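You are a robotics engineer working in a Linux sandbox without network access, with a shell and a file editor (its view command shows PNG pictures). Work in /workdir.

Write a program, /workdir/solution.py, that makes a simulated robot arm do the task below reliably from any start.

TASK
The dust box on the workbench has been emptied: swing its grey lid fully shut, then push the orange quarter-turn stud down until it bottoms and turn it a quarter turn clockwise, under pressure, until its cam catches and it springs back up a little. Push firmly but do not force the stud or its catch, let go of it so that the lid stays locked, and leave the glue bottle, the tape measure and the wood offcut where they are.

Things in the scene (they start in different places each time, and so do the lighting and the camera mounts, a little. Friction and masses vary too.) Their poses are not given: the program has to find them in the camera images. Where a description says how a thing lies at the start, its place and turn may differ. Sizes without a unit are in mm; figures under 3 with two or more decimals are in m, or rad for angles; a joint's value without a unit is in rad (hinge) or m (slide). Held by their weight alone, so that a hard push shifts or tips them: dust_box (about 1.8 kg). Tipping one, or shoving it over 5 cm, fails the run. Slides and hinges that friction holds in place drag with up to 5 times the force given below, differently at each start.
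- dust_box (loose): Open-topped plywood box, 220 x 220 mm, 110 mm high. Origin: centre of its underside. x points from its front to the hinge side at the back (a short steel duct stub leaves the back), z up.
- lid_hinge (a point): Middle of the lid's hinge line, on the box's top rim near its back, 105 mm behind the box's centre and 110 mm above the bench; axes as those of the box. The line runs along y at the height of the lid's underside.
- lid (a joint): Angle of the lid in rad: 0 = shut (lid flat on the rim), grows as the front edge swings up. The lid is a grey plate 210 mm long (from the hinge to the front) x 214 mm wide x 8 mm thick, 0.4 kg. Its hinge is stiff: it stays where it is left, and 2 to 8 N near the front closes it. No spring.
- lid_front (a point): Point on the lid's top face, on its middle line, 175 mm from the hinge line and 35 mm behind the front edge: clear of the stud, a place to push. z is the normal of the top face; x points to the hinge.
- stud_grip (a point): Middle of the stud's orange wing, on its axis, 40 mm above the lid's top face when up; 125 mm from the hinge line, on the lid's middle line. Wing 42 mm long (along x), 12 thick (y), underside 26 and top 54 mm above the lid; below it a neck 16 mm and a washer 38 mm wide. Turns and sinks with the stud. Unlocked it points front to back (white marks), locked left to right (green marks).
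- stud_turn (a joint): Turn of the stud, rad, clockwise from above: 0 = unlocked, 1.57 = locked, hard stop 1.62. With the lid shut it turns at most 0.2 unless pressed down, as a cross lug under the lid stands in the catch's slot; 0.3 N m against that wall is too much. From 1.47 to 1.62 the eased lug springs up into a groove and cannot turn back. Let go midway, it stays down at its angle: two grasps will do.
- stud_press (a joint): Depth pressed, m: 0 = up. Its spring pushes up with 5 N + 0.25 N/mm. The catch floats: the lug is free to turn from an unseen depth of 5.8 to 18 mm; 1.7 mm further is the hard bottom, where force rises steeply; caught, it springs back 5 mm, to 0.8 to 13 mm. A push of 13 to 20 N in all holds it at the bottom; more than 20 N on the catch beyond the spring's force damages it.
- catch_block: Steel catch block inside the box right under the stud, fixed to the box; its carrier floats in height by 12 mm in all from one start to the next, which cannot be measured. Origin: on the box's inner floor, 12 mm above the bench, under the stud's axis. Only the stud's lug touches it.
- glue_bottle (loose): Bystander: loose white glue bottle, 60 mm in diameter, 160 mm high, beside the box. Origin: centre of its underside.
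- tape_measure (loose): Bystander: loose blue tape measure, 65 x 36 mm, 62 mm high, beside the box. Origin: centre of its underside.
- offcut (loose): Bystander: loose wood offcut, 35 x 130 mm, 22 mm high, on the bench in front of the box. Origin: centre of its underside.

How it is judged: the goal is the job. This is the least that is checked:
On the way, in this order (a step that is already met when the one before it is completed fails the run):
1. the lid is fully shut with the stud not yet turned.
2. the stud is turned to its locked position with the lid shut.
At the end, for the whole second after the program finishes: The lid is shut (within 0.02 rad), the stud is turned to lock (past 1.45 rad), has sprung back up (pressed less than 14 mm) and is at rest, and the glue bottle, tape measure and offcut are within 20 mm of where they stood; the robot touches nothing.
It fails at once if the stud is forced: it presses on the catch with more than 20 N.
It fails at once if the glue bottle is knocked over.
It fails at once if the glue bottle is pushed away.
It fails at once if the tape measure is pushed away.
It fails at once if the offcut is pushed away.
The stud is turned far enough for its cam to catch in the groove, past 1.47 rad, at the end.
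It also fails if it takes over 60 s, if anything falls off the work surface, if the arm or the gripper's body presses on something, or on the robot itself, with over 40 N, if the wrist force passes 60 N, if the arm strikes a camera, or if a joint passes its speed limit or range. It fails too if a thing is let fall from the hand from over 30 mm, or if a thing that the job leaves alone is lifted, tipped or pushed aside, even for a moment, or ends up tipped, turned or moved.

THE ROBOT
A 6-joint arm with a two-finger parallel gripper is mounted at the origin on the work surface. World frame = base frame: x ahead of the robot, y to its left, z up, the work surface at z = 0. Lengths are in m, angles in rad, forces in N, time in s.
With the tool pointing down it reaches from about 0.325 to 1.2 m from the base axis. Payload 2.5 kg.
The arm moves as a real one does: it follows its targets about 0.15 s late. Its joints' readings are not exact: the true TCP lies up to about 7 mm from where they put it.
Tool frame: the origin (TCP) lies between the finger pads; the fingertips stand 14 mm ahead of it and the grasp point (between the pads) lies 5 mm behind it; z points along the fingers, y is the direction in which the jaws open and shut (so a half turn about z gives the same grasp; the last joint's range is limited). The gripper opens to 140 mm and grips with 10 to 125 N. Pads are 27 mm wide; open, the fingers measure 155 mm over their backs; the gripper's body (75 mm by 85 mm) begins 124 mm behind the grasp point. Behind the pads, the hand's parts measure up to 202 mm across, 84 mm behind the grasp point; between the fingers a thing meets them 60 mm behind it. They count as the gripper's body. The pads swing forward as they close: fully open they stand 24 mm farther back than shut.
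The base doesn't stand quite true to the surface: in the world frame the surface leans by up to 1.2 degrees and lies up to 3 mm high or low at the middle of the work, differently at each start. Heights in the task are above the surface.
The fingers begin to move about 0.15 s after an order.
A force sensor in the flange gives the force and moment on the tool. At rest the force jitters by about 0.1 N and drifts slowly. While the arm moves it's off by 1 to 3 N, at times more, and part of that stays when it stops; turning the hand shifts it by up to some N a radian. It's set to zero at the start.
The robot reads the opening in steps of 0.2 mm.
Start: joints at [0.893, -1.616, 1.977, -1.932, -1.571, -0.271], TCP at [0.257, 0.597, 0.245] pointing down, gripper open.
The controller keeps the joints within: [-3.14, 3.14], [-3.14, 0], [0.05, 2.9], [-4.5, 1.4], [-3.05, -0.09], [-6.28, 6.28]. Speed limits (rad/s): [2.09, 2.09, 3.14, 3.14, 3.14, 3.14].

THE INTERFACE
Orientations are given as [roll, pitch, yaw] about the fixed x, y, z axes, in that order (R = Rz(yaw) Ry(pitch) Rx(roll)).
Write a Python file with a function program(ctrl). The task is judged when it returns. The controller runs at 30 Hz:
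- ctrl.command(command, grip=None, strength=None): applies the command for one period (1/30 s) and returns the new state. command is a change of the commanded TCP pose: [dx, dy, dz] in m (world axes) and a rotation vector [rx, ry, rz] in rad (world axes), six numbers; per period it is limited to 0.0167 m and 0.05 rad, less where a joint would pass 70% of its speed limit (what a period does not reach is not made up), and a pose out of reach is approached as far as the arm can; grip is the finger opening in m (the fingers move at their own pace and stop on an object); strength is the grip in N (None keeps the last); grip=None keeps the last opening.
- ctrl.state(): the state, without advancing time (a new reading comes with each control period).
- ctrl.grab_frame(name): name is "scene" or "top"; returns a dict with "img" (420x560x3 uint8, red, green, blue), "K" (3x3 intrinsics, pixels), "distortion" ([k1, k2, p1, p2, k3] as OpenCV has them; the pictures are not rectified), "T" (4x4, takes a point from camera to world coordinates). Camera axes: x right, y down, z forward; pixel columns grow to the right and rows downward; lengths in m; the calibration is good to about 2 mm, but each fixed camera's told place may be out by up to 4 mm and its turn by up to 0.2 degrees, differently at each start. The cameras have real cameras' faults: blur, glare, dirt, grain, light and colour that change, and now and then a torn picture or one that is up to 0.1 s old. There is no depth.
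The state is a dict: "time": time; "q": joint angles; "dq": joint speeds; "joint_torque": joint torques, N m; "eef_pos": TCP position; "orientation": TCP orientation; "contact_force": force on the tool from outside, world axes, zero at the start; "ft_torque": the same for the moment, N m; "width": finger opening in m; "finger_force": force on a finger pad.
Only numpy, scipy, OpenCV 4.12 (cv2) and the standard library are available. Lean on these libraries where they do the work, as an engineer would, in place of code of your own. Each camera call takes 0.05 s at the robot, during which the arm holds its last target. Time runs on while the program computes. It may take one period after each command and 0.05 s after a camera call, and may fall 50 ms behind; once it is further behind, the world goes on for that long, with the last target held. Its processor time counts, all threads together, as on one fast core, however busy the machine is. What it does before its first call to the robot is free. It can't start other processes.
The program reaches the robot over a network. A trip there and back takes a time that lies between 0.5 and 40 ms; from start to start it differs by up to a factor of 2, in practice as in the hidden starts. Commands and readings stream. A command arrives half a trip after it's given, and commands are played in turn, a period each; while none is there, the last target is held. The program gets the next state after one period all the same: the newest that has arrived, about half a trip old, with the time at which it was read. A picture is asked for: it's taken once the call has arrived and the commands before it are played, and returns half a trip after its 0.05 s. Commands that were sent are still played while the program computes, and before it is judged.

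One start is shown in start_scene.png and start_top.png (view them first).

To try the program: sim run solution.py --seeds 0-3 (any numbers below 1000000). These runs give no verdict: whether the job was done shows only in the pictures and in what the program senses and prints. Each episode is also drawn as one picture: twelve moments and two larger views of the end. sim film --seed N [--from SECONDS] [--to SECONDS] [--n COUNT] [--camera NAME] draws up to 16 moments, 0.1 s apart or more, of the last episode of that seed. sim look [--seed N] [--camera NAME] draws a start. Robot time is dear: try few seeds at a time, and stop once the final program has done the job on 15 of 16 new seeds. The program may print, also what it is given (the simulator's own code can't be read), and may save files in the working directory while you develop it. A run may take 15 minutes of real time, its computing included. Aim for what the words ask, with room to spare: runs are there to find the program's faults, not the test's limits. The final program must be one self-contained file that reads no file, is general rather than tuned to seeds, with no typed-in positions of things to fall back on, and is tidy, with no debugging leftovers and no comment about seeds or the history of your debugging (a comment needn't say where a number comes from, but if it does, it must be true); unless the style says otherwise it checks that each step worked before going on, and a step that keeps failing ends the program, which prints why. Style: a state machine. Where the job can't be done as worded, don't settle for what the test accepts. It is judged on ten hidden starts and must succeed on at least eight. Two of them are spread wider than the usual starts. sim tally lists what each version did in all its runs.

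View /workdir/start_scene.png

View /workdir/start_top.png

```bash
cd /workdir; ls -la; sim --help; sim run --help; sim look --help; sim film --help; nproc; python3 -V
```

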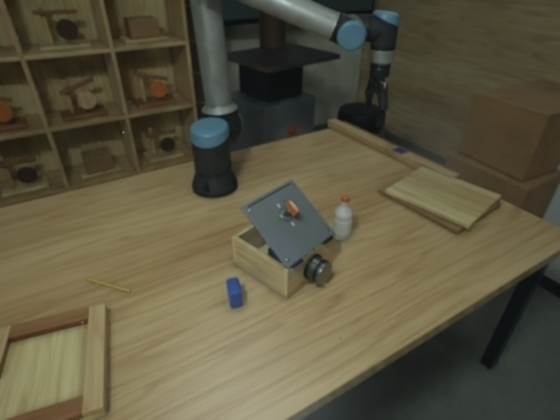

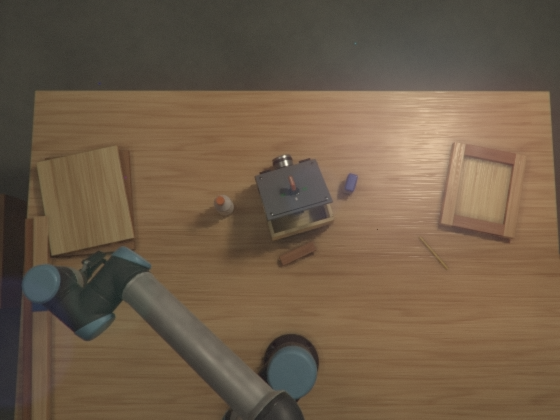

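```text
total 516
drwxr-xr-x  3 agent agent   4096 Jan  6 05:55 .
drwxr-xr-x 23 root  root    4096 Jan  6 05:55 ..
drwxr-xr-x  2 agent agent   4096 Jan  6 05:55 pics
-rw-r--r--  1 agent agent 246117 Jan  1  1970 start_scene.png
-rw-r--r--  1 agent agent 262964 Jan  1  1970 start_top.png
usage: sim [-h] {run,look,film,tally} ...

positional arguments:
  {run,look,film,tally}

options:
  -h, --help            show this help message and exit
usage: sim run [-h] [--seeds SEEDS] [--film] program

positional arguments:
  program

options:
  -h, --help     show this help message and exit
  --seeds SEEDS
  --film
usage: sim look [-h] [--seed SEED] [--camera CAMERA]

options:
  -h, --help       show this help message and exit
  --seed SEED
  --camera CAMERA
usage: sim film [-h] [--seed SEED] [--from START] [--to STOP] [--n N]
                [--camera CAMERA]

options:
  -h, --help       show this help message and exit
  --seed SEED
  --from START
  --to STOP
  --n N
  --camera CAMERA
4
Python 3.13.15
```

```bash
cd /workdir; mkdir -p dev data; cat > dev/grab.py <<'E'
import numpy as np, pickle, time, os
def program(ctrl):
    s=ctrl.state(); fr={'scene':[], 'top':[]}
    for i in range(4):
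        for n in fr: fr[n].append(ctrl.grab_frame(n))
    k=len(os.listdir('/workdir/data'))
    pickle.dump((s,fr),open('/workdir/data/g_%d.pkl'%int(time.time()*1000),'wb'))
    np.set_printoptions(precision=4,suppress=True)
    print(s)
    for n in fr: print(n,{k:v for k,v in fr[n][0].items() if k!='img'})
E
time sim run dev/grab.py --seeds 0-1; ls data pics
```

```text
seed 0: ran (1.75 s)
  peaks (forces smoothed over 0.04 s; joint_speed as a share of its limit): {'wrist_N': 0.03, 'joint_speed': 0.0}
  printed:
    {'time': 0.0, 'q': array([ 0.893 , -1.6163,  1.9774, -1.9319, -1.5708, -0.271 ]), 'dq': array([ 0.0008, -0.0006, -0.0018, -0.0006, -0.001 , -0.0003]), 'joint_torque': array([ -0.0078, -40.8606, -44.5827,  -4.2765,  -0.0312,   0.0119]), 'eef_pos': array([0.2572, 0.5969, 0.2452]), 'orientation': array([-3.1416,  0.    ,  1.164 ]), 'contact_force': array([0., 0., 0.]), 'ft_torque': array([-0.0001, -0.0008,  0.0005]), 'finger_force': 0.0, 'width': 0.139965}
    scene {'K': array([[384.8017,   0.    , 279.5   ],
           [  0.    , 384.8017, 209.5   ],
           [  0.    ,   0.    ,   1.    ]]), 'distortion': array([-0.05,  0.06,  0.  ,  0.  ,  0.  ]), 'T': array([[ 0.5438,  0.4853, -0.6846,  1.3019],
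           [ 0.8391, -0.3029,  0.4518, -0.5173],
           [ 0.0119, -0.8202, -0.5719,  0.8408],
           [ 0.    ,  0.    ,  0.    ,  1.    ]])}
    top {'K': array([[537.7167,   0.    , 285.2167],
           [  0.    , 537.7167, 222.5667],
           [  0.    ,   0.    ,   1.    ]]), 'distortion': array([-0.0057,  0.    ,  0.    ,  0.    ,  0.    ]), 'T': array([[-0.0059, -0.9906,  0.1365,  0.2466],
           [-0.9999,  0.0073,  0.0094, -0.0011],
           [-0.0103, -0.1364, -0.9906,  1.8731],
           [ 0.    ,  0.    ,  0.    ,  1.    ]])}
seed 1: ran (1.73 s)
  peaks (forces smoothed over 0.04 s; joint_speed as a share of its limit): {'wrist_N': 0.03, 'joint_speed': 0.0}
  printed:
    {'time': 0.0, 'q': array([ 0.893 , -1.6163,  1.9774, -1.9319, -1.5708, -0.271 ]), 'dq': array([-0.0003,  0.0003, -0.0014,  0.0001,  0.0017,  0.0014]), 'joint_torque': array([ -0.8622, -39.3149, -44.9103,  -4.3182,  -0.0096,   0.0276]), 'eef_pos': array([0.2572, 0.597 , 0.2452]), 'orientation': array([-3.1416, -0.    ,  1.164 ]), 'contact_force': array([0., 0., 0.]), 'ft_torque': array([0.0095, 0.0063, 0.0036]), 'finger_force': 0.0, 'width': 0.139965}
    scene {'K': array([[384.8017,   0.    , 279.5   ],
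           [  0.    , 384.8017, 209.5   ],
           [  0.    ,   0.    ,   1.    ]]), 'distortion': array([-0.05,  0.06,  0.  ,  0.  ,  0.  ]), 'T': array([[ 0.5614,  0.4461, -0.697 ,  1.3168],
           [ 0.8275, -0.3055,  0.471 , -0.529 ],
           [-0.0028, -0.8413, -0.5406,  0.7946],
           [ 0.    ,  0.    ,  0.    ,  1.    ]])}
    top {'K': array([[537.7167,   0.    , 285.2167],
           [  0.    , 537.7167, 222.5667],
           [  0.    ,   0.    ,   1.    ]]), 'distortion': array([-0.0057,  0.    ,  0.    ,  0.    ,  0.    ]), 'T': array([[-0.0201, -0.9919,  0.1258,  0.2623],
           [-0.9998,  0.0203, -0.0002,  0.0316],
           [-0.0023, -0.1258, -0.9921,  1.8969],
           [ 0.    ,  0.    ,  0.    ,  1.    ]])}
2 run
data:
g_1799214970237.pkl
g_1799214971647.pkl

pics:

real	0m13.743s
user	0m0.067s
sys	0m0.020s
```

```bash
cd /workdir; sed -i '/print/d; s/range(4)/range(3)/' dev/grab.py; sim run dev/grab.py --seeds 2-15 | tail -3; cd data; i=0; for f in $(ls g_*); do mv $f s$i.pkl; i=$((i+1)); done; cd ..
cat > dev/mont.py <<'E'
import pickle,numpy as np,cv2
for cam in ['scene','top']:
    tiles=[]
    for i in range(16):
        s,fr=pickle.load(open(f'data/s{i}.pkl','rb'))
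        f=fr[cam][0]; T=np.linalg.inv(f['T']); p=f['K']@(T@[0.62,0,0.1,1])[:3]; p=p[:2]/p[2]
        im=np.median([x['img'] for x in fr[cam]],0).astype(np.uint8)
        c=cv2.getRectSubPix(im,(200,160),tuple(p)); c=cv2.resize(c,None,fx=2.2,fy=2.2,interpolation=cv2.INTER_CUBIC)
        cv2.putText(c,str(i),(5,20),0,0.7,(255,255,0),2); tiles.append(c)
    cv2.imwrite(f'pics/m_{cam}.png',np.vstack([np.hstack(tiles[r*4:r*4+4]) for r in range(4)])[...,::-1])
E
python3 dev/mont.py
```

View /workdir/pics/m_scene.png

View /workdir/pics/m_top.png

```text
seed 15: ran (1.63 s)
  peaks (forces smoothed over 0.04 s; joint_speed as a share of its limit): {'wrist_N': 0.03, 'joint_speed': 0.0}
14 run
```

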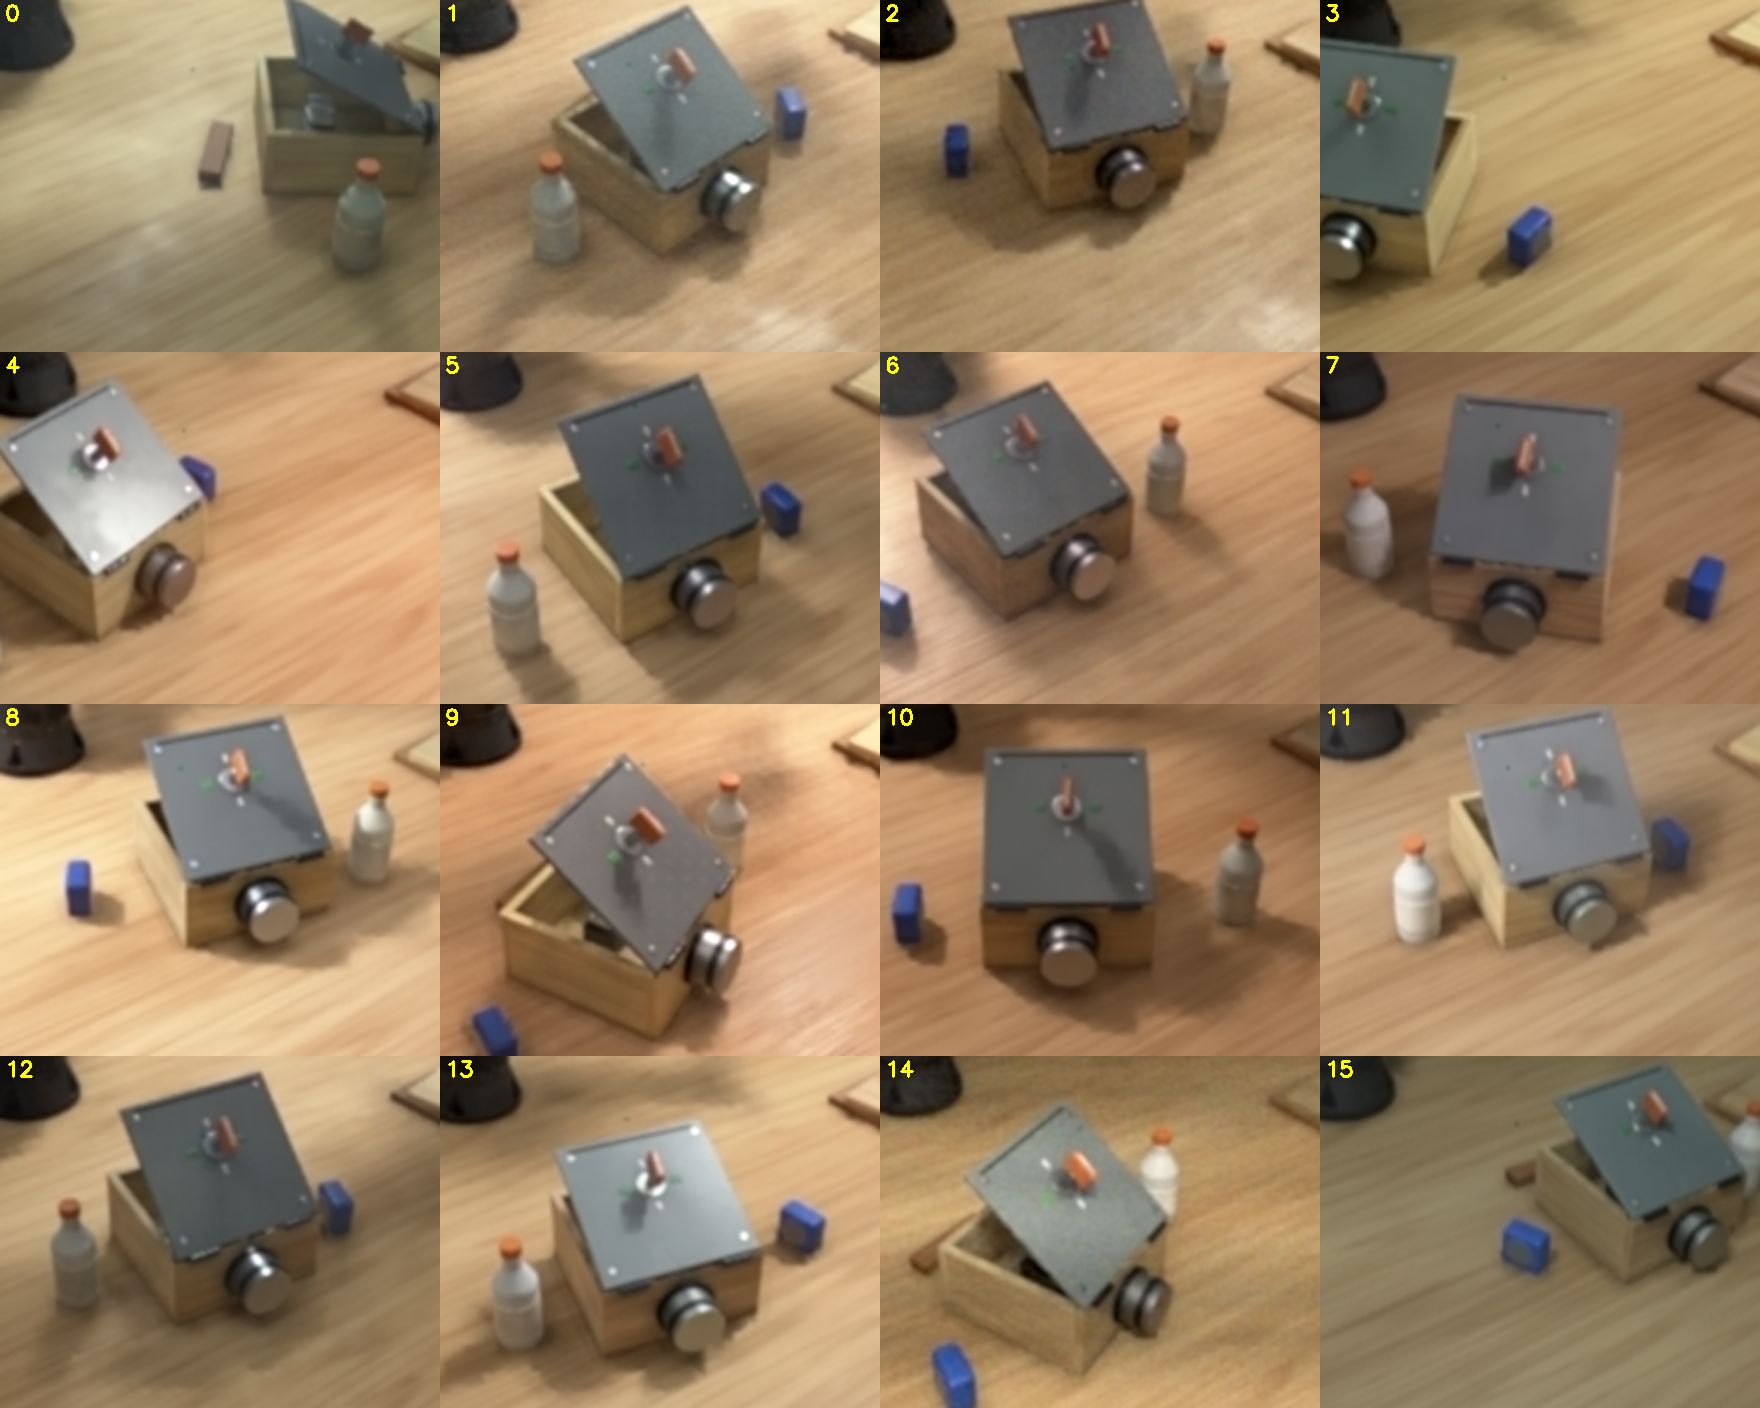

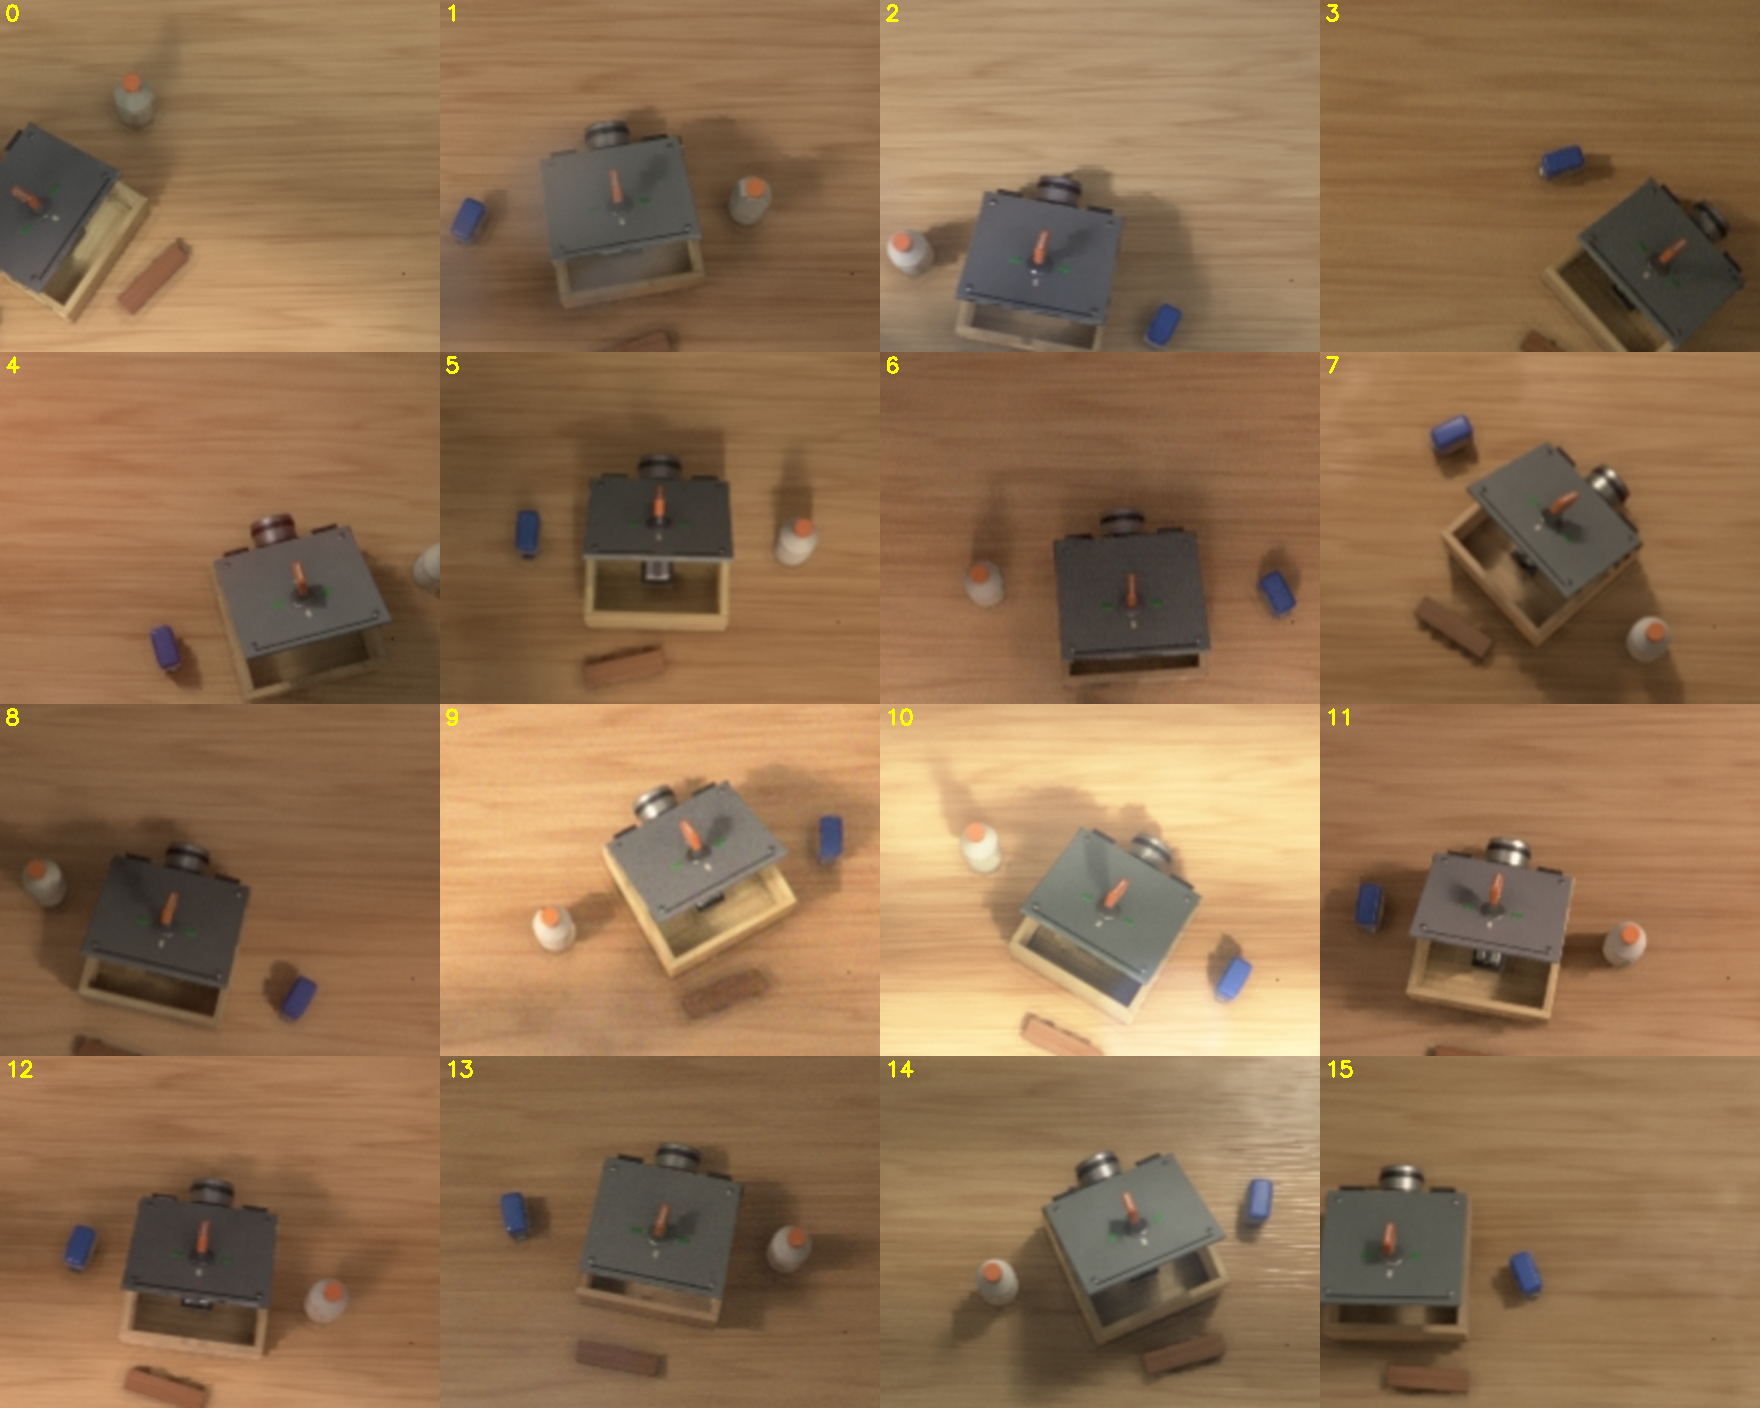

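```bash
cd /workdir; cat > dev/vis.py <<'E'
import cv2
import numpy as np
from scipy import ndimage, optimize
from scipy.spatial.transform import Rotation

HINGE_X, HINGE_Z = 0.105, 0.110
LID_LENGTH, LID_WIDTH, LID_THICK = 0.210, 0.214, 0.008
STUD_R = 0.125
WING_LENGTH, WING_THICK = 0.042, 0.012
WING_MID, WING_TOP = 0.040, 0.054


# ---------------------------------------------------------------- vision

def lid_to_world(pose, points):
    """World positions of lid points (from the hinge, sideways, above the top face).

    pose is (x, y, z, yaw, lid angle) of the box, or an array of such rows.
    """
    x, y, z, yaw, angle = np.moveaxis(np.asarray(pose, float)[..., None], -2, 0)
    r, side, up = np.atleast_2d(points).T
    up = up + LID_THICK
    back = HINGE_X - r * np.cos(angle) + up * np.sin(angle)
    return np.stack([x + back * np.cos(yaw) - side * np.sin(yaw),
                     y + back * np.sin(yaw) + side * np.cos(yaw),
                     z + HINGE_Z + r * np.sin(angle) + up * np.cos(angle)], -1)


def lid_outline(count, grow=0.0):
    """Points along the four edges of the lid's top face, shape (4, count, 3)."""
    r0, r1, half = -grow, LID_LENGTH + grow, LID_WIDTH / 2 + grow
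    corners = np.array([[r0, -half, 0], [r1, -half, 0], [r1, half, 0], [r0, half, 0]])
    t = np.linspace(0.08, 0.92, count)[:, None]
    return np.array([a + t * (b - a) for a, b in zip(corners, np.roll(corners, -1, 0))])


class View:
    """One camera's picture (the median of a few frames) with its calibration."""

    def __init__(self, frames):
        self.K = np.array(frames[0]["K"], float)
        self.T = np.array(frames[0]["T"], float)
        image = np.median([f["img"] for f in frames], axis=0).astype(np.float32)
        self.image = cv2.undistort(image, self.K, np.array(frames[0]["distortion"], float))
        red, green, blue = np.log(cv2.GaussianBlur(self.image, (0, 0), 0.7) + 4).transpose(2, 0, 1)
        # Colours are taken relative to the bench, which fills the middle of the picture.
        h, w = red.shape
        middle = np.s_[h // 3:3 * h // 4, w // 5:4 * w // 5]
        cool, warm = blue - red, red - green
        self.grey = np.clip((cool - np.median(cool[middle])) / 0.45, 0, 1)
        self.orange = np.clip((warm - np.median(warm[middle])) / 0.3, -1, 1.5)

    def project(self, points):
        p = (points - self.T[:3, 3]) @ self.T[:3, :3] @ self.K.T
        return p[..., :2] / p[..., 2:]

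    def at_height(self, pixel, z):
        ray = self.T[:3, :3] @ np.linalg.solve(self.K, [pixel[0], pixel[1], 1.0])
        return self.T[:3, 3] + np.multiply.outer((z - self.T[2, 3]) / ray[2], ray)


def sample(image, pixels):
    return ndimage.map_coordinates(image, [pixels[..., 1], pixels[..., 0]], order=1, mode="nearest")


def match_score(views, poses):
    """How well poses explain the pictures: grey lid, wood around it, orange wing (1 at best)."""
    inner = np.vstack([lid_outline(5, -0.012).reshape(-1, 3), lid_outline(2, -0.045).reshape(-1, 3)])
    outer = lid_outline(5, 0.016).reshape(-1, 3)
    wing = np.array([[STUD_R, 0, WING_MID + 0.004]])
    inner, outer, wing = (lid_to_world(poses, p) for p in (inner, outer, wing))
    score = 0.0
    for v in views:
        contrast = sample(v.grey, v.project(inner)).mean(-1) - sample(v.grey, v.project(outer)).mean(-1)
        near_orange = cv2.GaussianBlur(cv2.dilate(v.orange, np.ones((5, 5))), (0, 0), 1.5)
        score = score + 0.8 * contrast + 0.2 * np.minimum(sample(near_orange, v.project(wing))[..., 0], 1)
    return score / len(views)


def wing_candidates(top, count=6):
    """Pixels of the top view that look most like a small orange thing on a grey ground."""
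    spot = cv2.GaussianBlur(top.orange, (0, 0), 1.5) - cv2.GaussianBlur(top.orange, (0, 0), 7)
    spot *= cv2.GaussianBlur(top.grey, (0, 0), 9)
    rows, cols = np.nonzero(spot == cv2.dilate(spot, np.ones((15, 15))))
    best = np.argsort(-spot[rows, cols])[:count]
    return np.column_stack([cols[best], rows[best]])


def search_box(views):
    """Coarse box pose: try every yaw and lid angle that puts the wing on an orange spot."""
    yaw, angle = np.meshgrid(np.arange(-np.pi, np.pi, 0.09), np.arange(0, 1.5, 0.07))
    poses = np.zeros((yaw.size, 5))
    poses[:, 3], poses[:, 4] = yaw.ravel(), angle.ravel()
    wing = lid_to_world(poses, [STUD_R, 0, WING_MID + 0.004])[:, 0]
    trials = []
    for pixel in wing_candidates(views[0]):
        poses[:, :2] = (views[0].at_height(pixel, wing[:, 2]) - wing)[:, :2]
        trials.append(poses.copy())
    trials = np.vstack(trials)
    return trials[np.argmax(match_score(views, trials))]


def silhouette(view, pose, count=14):
    """Lid points on its outline as this camera sees it, and their outward normals in the picture."""
    centre = view.project(lid_to_world(pose, [LID_LENGTH / 2, 0, 0]))[0]
    points, normals = [], []
    for edge in lid_outline(count):
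        under = edge - [0, 0, LID_THICK]
        a, b = (view.project(lid_to_world(pose, e)) for e in (edge, under))
        along = (a[-1] - a[0]) / np.linalg.norm(a[-1] - a[0])
        normal = np.array([-along[1], along[0]])
        normal *= np.sign(normal @ (a[0] - centre))
        points.append(under if (b - a).mean(0) @ normal > 0 else edge)
        normals.append(np.tile(normal, (count, 1)))
    return np.vstack(points), np.vstack(normals)


def find_edges(view, pixels, normals, reach):
    """Where grey gives way to wood along each normal: the pixels, and which of them are clear."""
    steps = np.arange(-reach, reach + 0.01, 0.25)
    line = pixels[:, None] + steps[:, None] * normals[:, None]
    ahead, behind = line + normals[:, None], line - normals[:, None]
    drop = sample(view.grey, line - 2 * normals[:, None]) - sample(view.grey, line + 2 * normals[:, None])
    change = np.linalg.norm([sample(view.image[..., c], ahead) - sample(view.image[..., c], behind)
                             for c in range(3)], axis=0)
    best = np.argmax(change * np.clip(drop, 0, 0.4), axis=1)
    rows = np.arange(len(pixels))
    clear = (drop[rows, best] > 0.25) & (best > 0) & (best < len(steps) - 1)
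    return line[rows, best], clear


def refine_box(views, pose):
    """Fit the lid's outline to the edges in all views. Returns the pose and the share that fits.

    Each picture may also shift a little, which takes up the error of its camera's mounting.
    """
    params = np.r_[pose, np.zeros(2 * len(views))]
    for reach in (7, 5, 3, 2.5):
        found = []
        for view, shift in zip(views, params[5:].reshape(-1, 2)):
            points, normals = silhouette(view, params[:5])
            pixels = view.project(lid_to_world(params[:5], points)) + shift
            edges, clear = find_edges(view, pixels, normals, reach)
            found.append((points[clear], normals[clear], edges[clear]))

        def misfit(p):
            return np.concatenate([
                np.sum((view.project(lid_to_world(p[:5], points)) + shift - edges) * normals, axis=1)
                for view, shift, (points, normals, edges) in zip(views, p[5:].reshape(-1, 2), found)])

        params = optimize.least_squares(lambda p: np.r_[misfit(p), p[2] / 0.006, p[5:] / 1.5], params,
                                        loss="soft_l1", f_scale=0.5, x_scale="jac", max_nfev=20).x
    return params[:5], np.sum(np.abs(misfit(params)) < 1.0) / (len(views) * len(clear)), params[5:], found
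E
cat > dev/tv.py <<'E'
import sys,pickle,time; sys.path.insert(0,'dev')
from vis import *
np.set_printoptions(precision=3,suppress=True,linewidth=160)
tiles=[[],[]]
for i in range(16):
    s,fr=pickle.load(open(f'data/s{i}.pkl','rb'))
    t=time.process_time()
    V=[View(fr[c][:3]) for c in ('top','scene')]
    p0=search_box(V); p,q,sh,found=refine_box(V,p0)
    print(i,p0,p,'%.2f %.2f'%(q,match_score(V,p)),sh,'%.2f'%(time.process_time()-t))
    for k,v in enumerate(V):
        c=v.project(lid_to_world(p,[.1,0,0]))[0]; S=3.5
        M=np.array([[S,0,220-S*c[0]],[0,S,200-S*c[1]]])
        im=cv2.warpAffine(v.image,M,(440,400),flags=cv2.INTER_CUBIC).clip(0,255).astype(np.uint8)
        f=lambda P:(v.project(lid_to_world(p,P))+sh[2*k:2*k+2])*S+M[:,2]
        cv2.polylines(im,[f([[0,-.107,0],[.21,-.107,0],[.21,.107,0],[0,.107,0]]).round().astype(np.int32)],True,(0,255,0),1)
        cv2.polylines(im,[f([[.104,0,.026],[.146,0,.026],[.146,0,.054],[.104,0,.054]]).round().astype(np.int32)],True,(0,255,255),1)
        for e in found[k][2]: cv2.circle(im,tuple((e*S+M[:,2]).round().astype(int)),2,(255,0,0),-1)
        tiles[k].append(im)
for k in range(2): cv2.imwrite(f'pics/f{k}.png',np.vstack([np.hstack(tiles[k][r*4:r*4+4]) for r in range(4)])[...,::-1])
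E
python3 dev/tv.py
```

View /workdir/pics/f0.png

View /workdir/pics/f1.png

```text
0 [0.56  0.262 0.    0.998 0.42 ] [ 0.557  0.267 -0.001  0.975  0.521] 0.75 0.62 [-0.108 -0.691 -0.46   1.737] 0.43
1 [0.541 0.059 0.    0.098 0.56 ] [ 0.547  0.062 -0.001  0.171  0.574] 0.78 0.61 [ 0.765 -3.263 -0.303 -1.954] 0.38
2 [ 0.462  0.094  0.    -0.172  0.49 ] [ 0.466  0.093 -0.002 -0.192  0.538] 0.76 0.92 [ 0.766 -2.29  -0.262 -0.273] 0.38
3 [ 0.46  -0.162  0.    -0.802  0.56 ] [ 0.45  -0.16  -0.009 -0.82   0.651] 0.73 0.77 [ 2.662 -4.965  0.019 -0.267] 0.40
4 [ 0.481 -0.123  0.     0.188  0.56 ] [ 0.482 -0.112 -0.004  0.288  0.623] 0.73 0.64 [ 3.037 -4.313 -0.776  1.456] 0.50
5 [0.58  0.005 0.    0.008 0.7  ] [ 0.573  0.012 -0.011 -0.016  0.785] 0.83 0.82 [ 2.685 -5.486  0.365 -0.42 ] 0.57
6 [ 0.491 -0.047  0.     0.098  0.35 ] [ 0.492 -0.04  -0.     0.088  0.41 ] 0.88 0.78 [ 2.211 -3.278  0.104  0.551] 0.56
7 [ 0.6   -0.004  0.    -0.802  0.63 ] [ 0.593  0.004 -0.006 -0.799  0.691] 0.79 0.75 [ 3.667 -3.383 -0.434 -0.266] 0.46
8 [ 0.526  0.083  0.    -0.262  0.49 ] [ 0.518  0.087 -0.012 -0.231  0.601] 0.83 0.87 [ 2.167 -3.792  0.426 -0.051] 0.52
9 [ 0.621 -0.065  0.     0.458  0.63 ] [ 0.615 -0.051 -0.011  0.495  0.674] 0.70 0.71 [ 2.597 -4.965 -0.55   0.322] 0.60
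10 [ 0.551 -0.006  0.    -0.532  0.49 ] [ 0.55  -0.007 -0.003 -0.556  0.527] 0.81 0.76 [ 1.527 -3.165  0.104  0.274] 0.48
11 [ 0.527  0.075  0.    -0.172  0.7  ] [ 0.519  0.076 -0.014 -0.183  0.741] 0.74 0.70 [ 0.642 -5.871  1.64  -0.019] 0.63
12 [ 0.553  0.03   0.    -0.172  0.56 ] [ 0.547  0.037 -0.01  -0.093  0.695] 0.79 0.78 [ 2.91  -2.515 -0.06  -0.045] 0.55
13 [ 0.601  0.002  0.    -0.262  0.35 ] [ 0.595  0.004 -0.011 -0.196  0.381] 0.78 0.73 [ 1.848 -7.136  0.357 -0.068] 0.60
14 [ 0.596 -0.054  0.     0.368  0.56 ] [ 0.588 -0.045 -0.013  0.432  0.626] 0.78 0.63 [ 2.465 -5.995  0.329 -0.074] 0.61
15 [0.56  0.221 0.    0.008 0.42 ] [ 0.571  0.222 -0.    -0.015  0.404] 0.75 0.88 [ 0.437 -1.983  0.214 -0.496] 0.60
```

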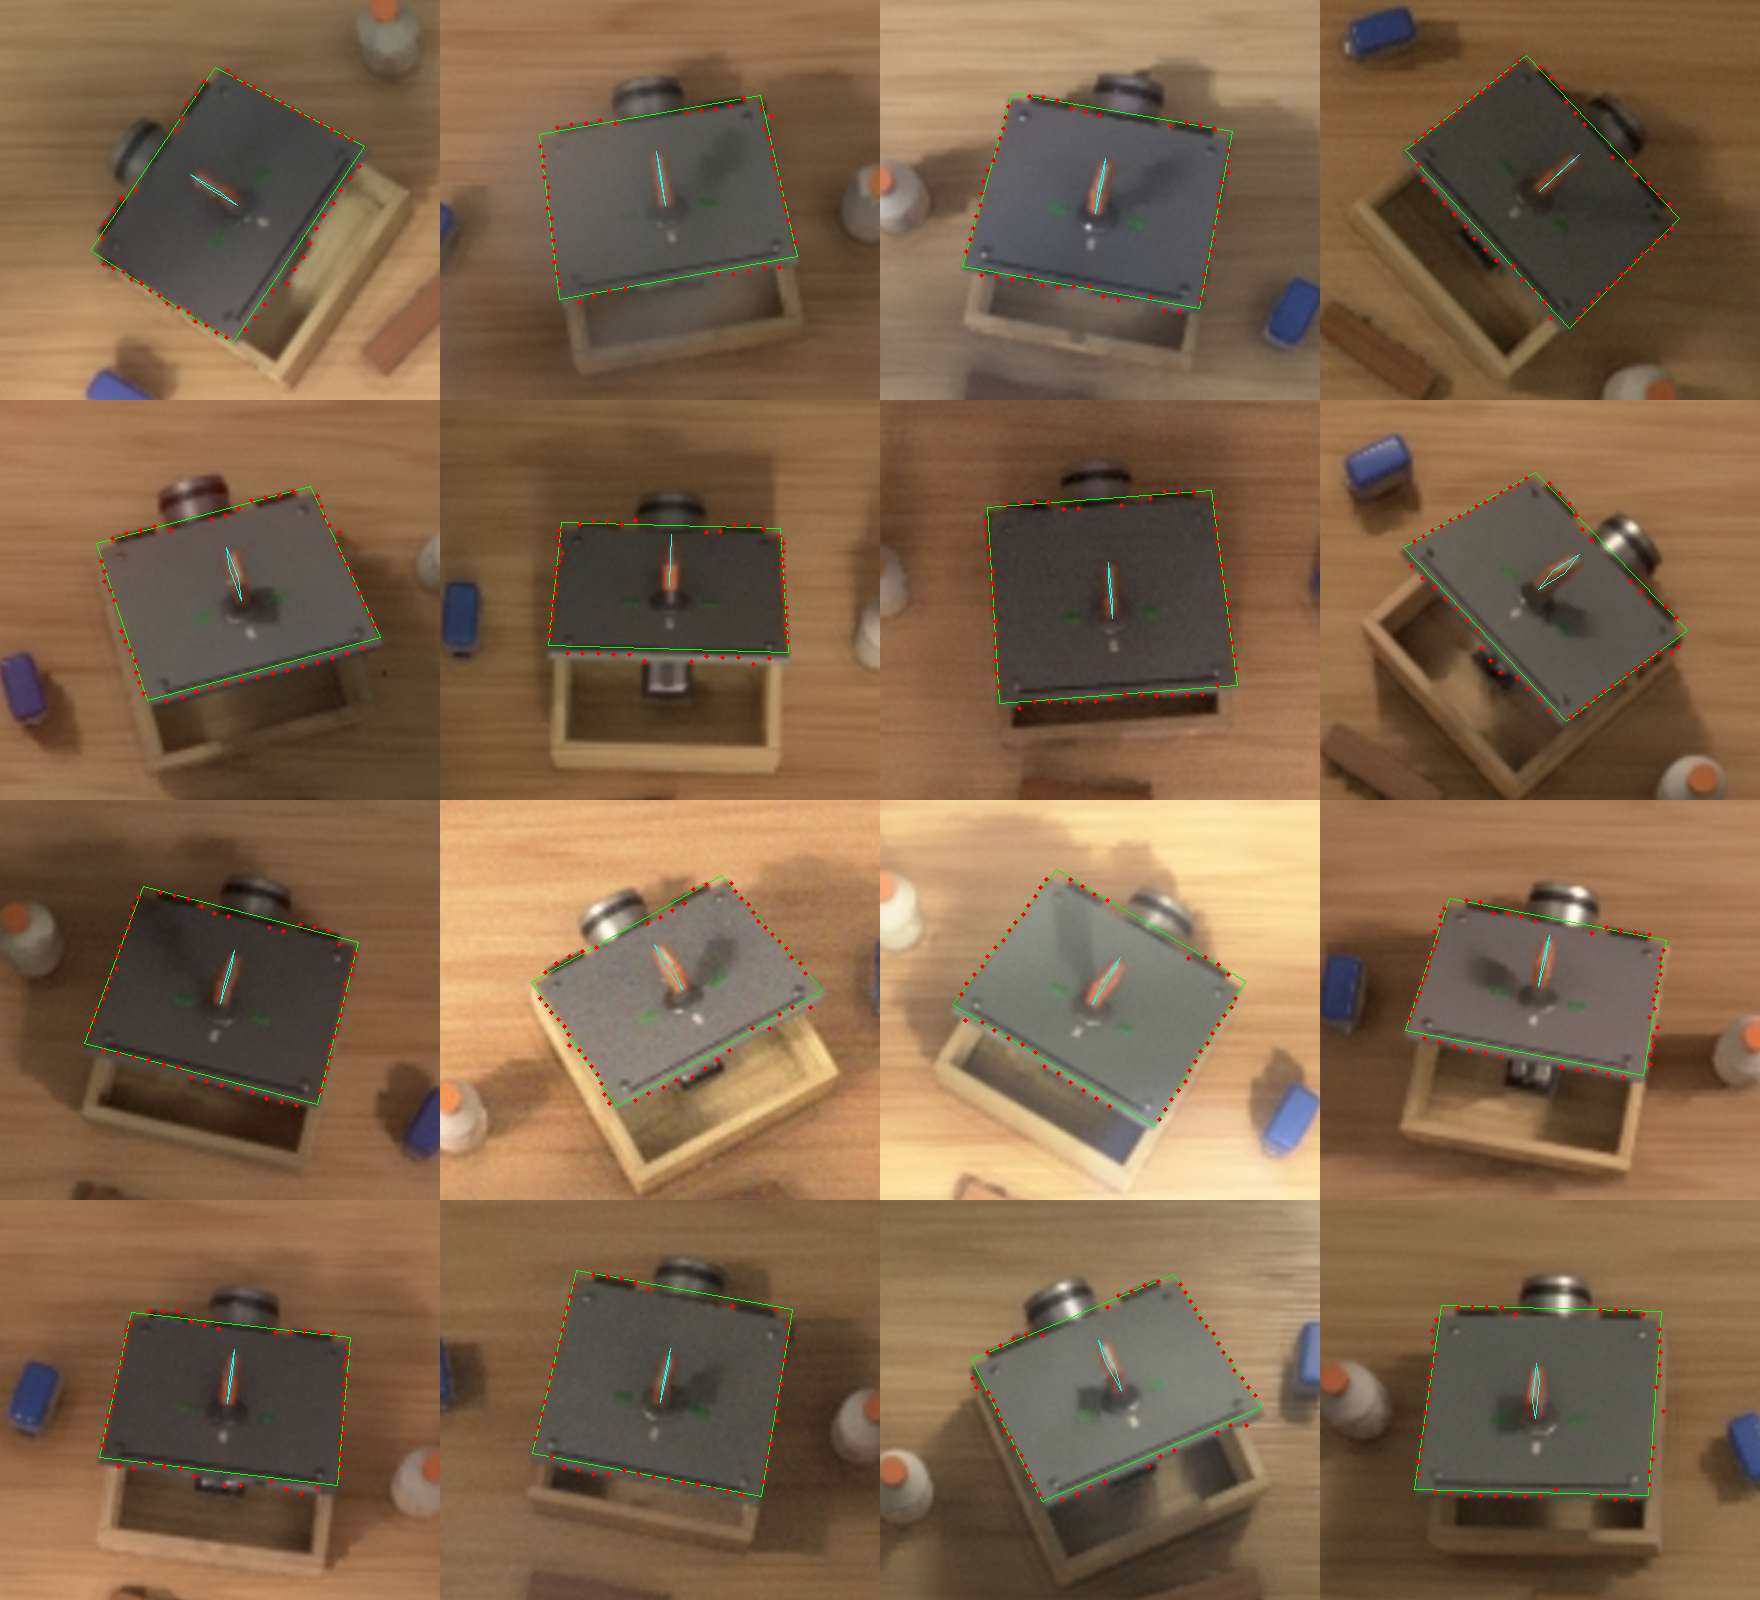

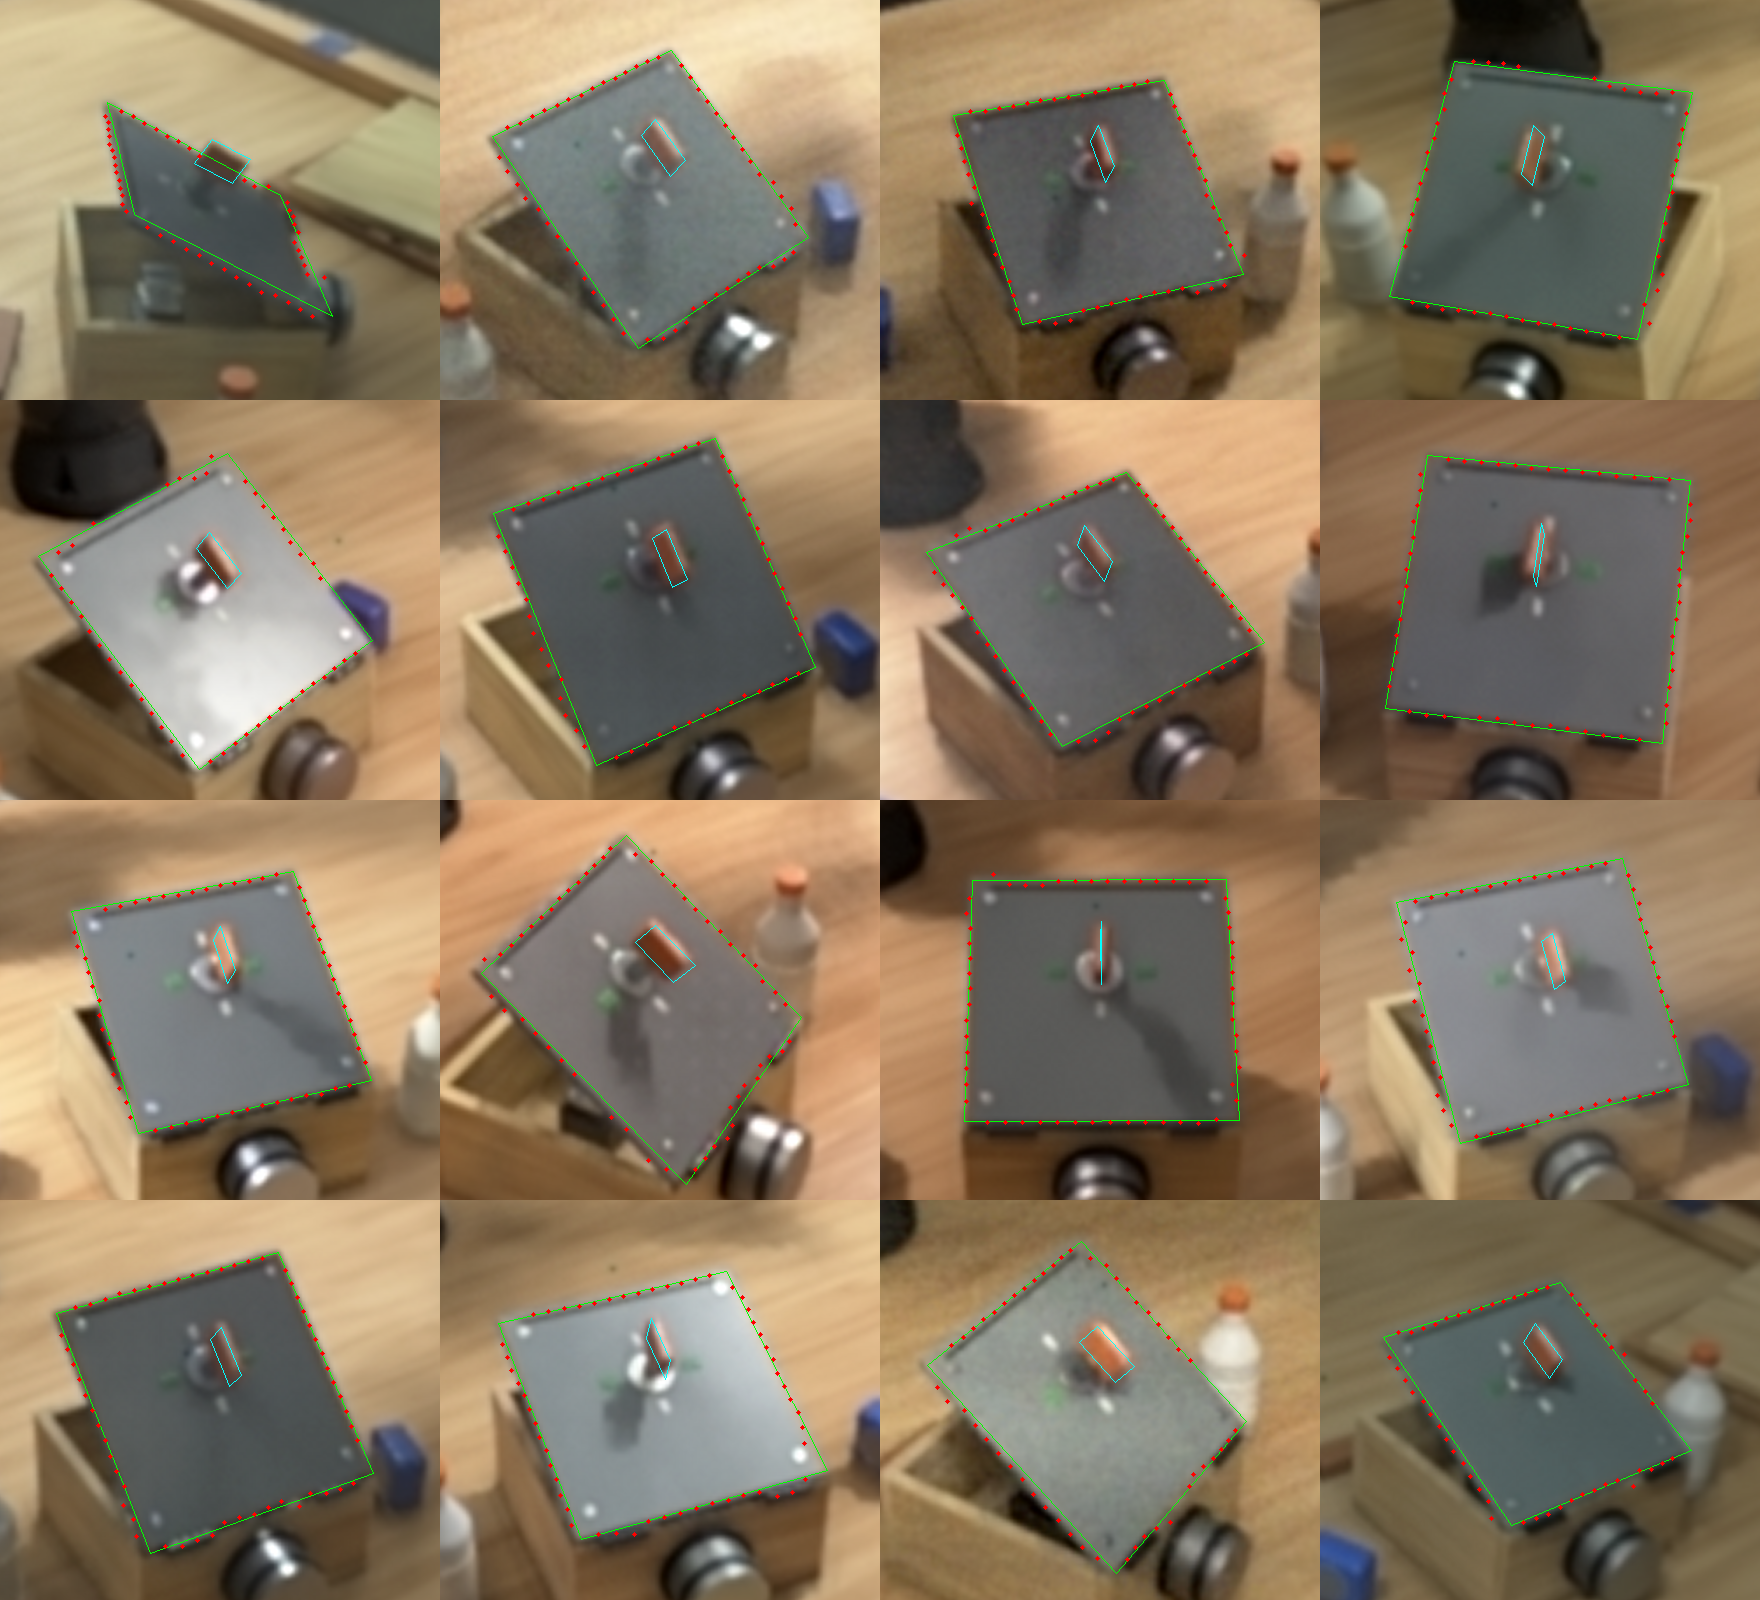

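```bash
cd /workdir; python3 - <<'E'
s=open('dev/vis.py').read()
a=s.index('def refine_box')
s=s[:a]+'''def refine_box(views, pose):
    """Fit the lid's outline to the edges in all views. Returns the pose and the share that fits.

    Each picture may also shift a little (its camera's mounting) and its outline swell (blur).
    """
    params = np.r_[pose, np.zeros(3 * len(views))]
    for reach in (7, 5, 3, 2.5):
        found = []
        for view, slack in zip(views, params[5:].reshape(-1, 3)):
            points, normals = silhouette(view, params[:5])
            pixels = view.project(lid_to_world(params[:5], points)) + slack[:2]
            edges, clear = find_edges(view, pixels, normals, reach)
            found.append((points[clear], normals[clear], edges[clear]))

        def misfit(p):
            return np.concatenate([
                np.sum((view.project(lid_to_world(p[:5], points)) + slack[:2] - edges) * normals, 1) + slack[2]
                for view, slack, (points, normals, edges) in zip(views, p[5:].reshape(-1, 3), found)])

        def residuals(p):
            m = misfit(p)
            return np.r_[0.7 * m / (1 + (m / 0.6) ** 2) ** 0.25, p[2] / 0.003, p[5:] / 1.2]

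        params = optimize.least_squares(residuals, params, x_scale="jac", max_nfev=12).x
    return params[:5], np.sum(np.abs(misfit(params)) < 1.0) / (len(views) * len(clear)), params[5:], found
'''
open('dev/vis.py','w').write(s)
E
sed -i 's/sh\[2\*k:2\*k+2\]/sh[3*k:3*k+2]/' dev/tv.py; python3 dev/tv.py
```

```text
0 [0.56  0.262 0.    0.998 0.42 ] [ 0.56   0.267 -0.001  0.967  0.508] 0.77 0.64 [-0.75  -0.186  0.05  -0.693  0.753 -0.372] 0.71
1 [0.541 0.059 0.    0.098 0.56 ] [0.549 0.059 0.002 0.18  0.598] 0.74 0.62 [ 0.086 -0.919 -0.331 -0.383 -1.169 -0.241] 0.70
2 [ 0.462  0.094  0.    -0.172  0.49 ] [ 0.471  0.089  0.001 -0.195  0.539] 0.79 0.90 [-0.186 -0.518 -0.081 -0.421 -0.499 -0.37 ] 0.65
3 [ 0.46  -0.162  0.    -0.802  0.56 ] [ 0.464 -0.165  0.    -0.818  0.655] 0.68 0.83 [ 0.236 -0.199 -0.197  0.035 -0.321 -0.787] 0.63
4 [ 0.481 -0.123  0.     0.188  0.56 ] [ 0.495 -0.12   0.     0.281  0.625] 0.79 0.78 [ 0.112 -0.103  0.167 -0.043 -0.084 -1.047] 0.67
5 [0.58  0.005 0.    0.008 0.7  ] [ 0.588  0.004  0.001 -0.019  0.775] 0.83 0.82 [ 0.171 -0.594 -0.194 -0.067 -0.694 -0.865] 0.69
6 [ 0.491 -0.047  0.     0.098  0.35 ] [ 0.5   -0.045  0.001  0.085  0.429] 0.88 0.81 [ 0.339 -0.365  0.219  0.145 -0.659 -0.658] 0.70
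7 [ 0.6   -0.004  0.    -0.802  0.63 ] [ 0.601 -0.004  0.001 -0.796  0.706] 0.81 0.81 [ 0.395 -0.12  -0.43   0.126 -0.342 -0.689] 0.59
8 [ 0.526  0.083  0.    -0.262  0.49 ] [ 0.53   0.079 -0.    -0.234  0.587] 0.87 0.82 [-0.097  0.106 -0.237  0.053  0.251 -0.623] 0.56
9 [ 0.621 -0.065  0.     0.458  0.63 ] [ 0.628 -0.06   0.     0.493  0.67 ] 0.67 0.85 [-0.018 -0.256 -0.294 -0.269 -0.111 -0.858] 0.63
10 [ 0.551 -0.006  0.    -0.532  0.49 ] [ 0.558 -0.011  0.001 -0.555  0.533] 0.83 0.76 [ 0.043 -0.33  -0.039 -0.111 -0.307 -0.529] 0.58
11 [ 0.527  0.075  0.    -0.172  0.7  ] [ 0.536  0.072 -0.    -0.184  0.73 ] 0.77 0.76 [-0.368 -0.283 -0.225 -0.252  0.098 -1.026] 0.66
12 [ 0.553  0.03   0.    -0.172  0.56 ] [ 0.556  0.029  0.    -0.095  0.681] 0.76 0.75 [ 0.409  0.13  -0.29   0.377 -0.117 -0.664] 0.65
13 [ 0.601  0.002  0.    -0.262  0.35 ] [ 0.612 -0.003  0.001 -0.202  0.382] 0.79 0.80 [-0.523 -0.868 -0.286 -0.694 -0.426 -0.855] 0.79
14 [ 0.596 -0.054  0.     0.368  0.56 ] [ 0.603 -0.053  0.001  0.426  0.615] 0.80 0.78 [-0.224 -0.67  -0.238 -0.351 -0.474 -0.907] 0.74
15 [0.56  0.221 0.    0.008 0.42 ] [ 0.575  0.22   0.001 -0.015  0.411] 0.77 0.86 [-0.086 -0.61  -0.027 -0.236 -0.644 -0.271] 0.50
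```

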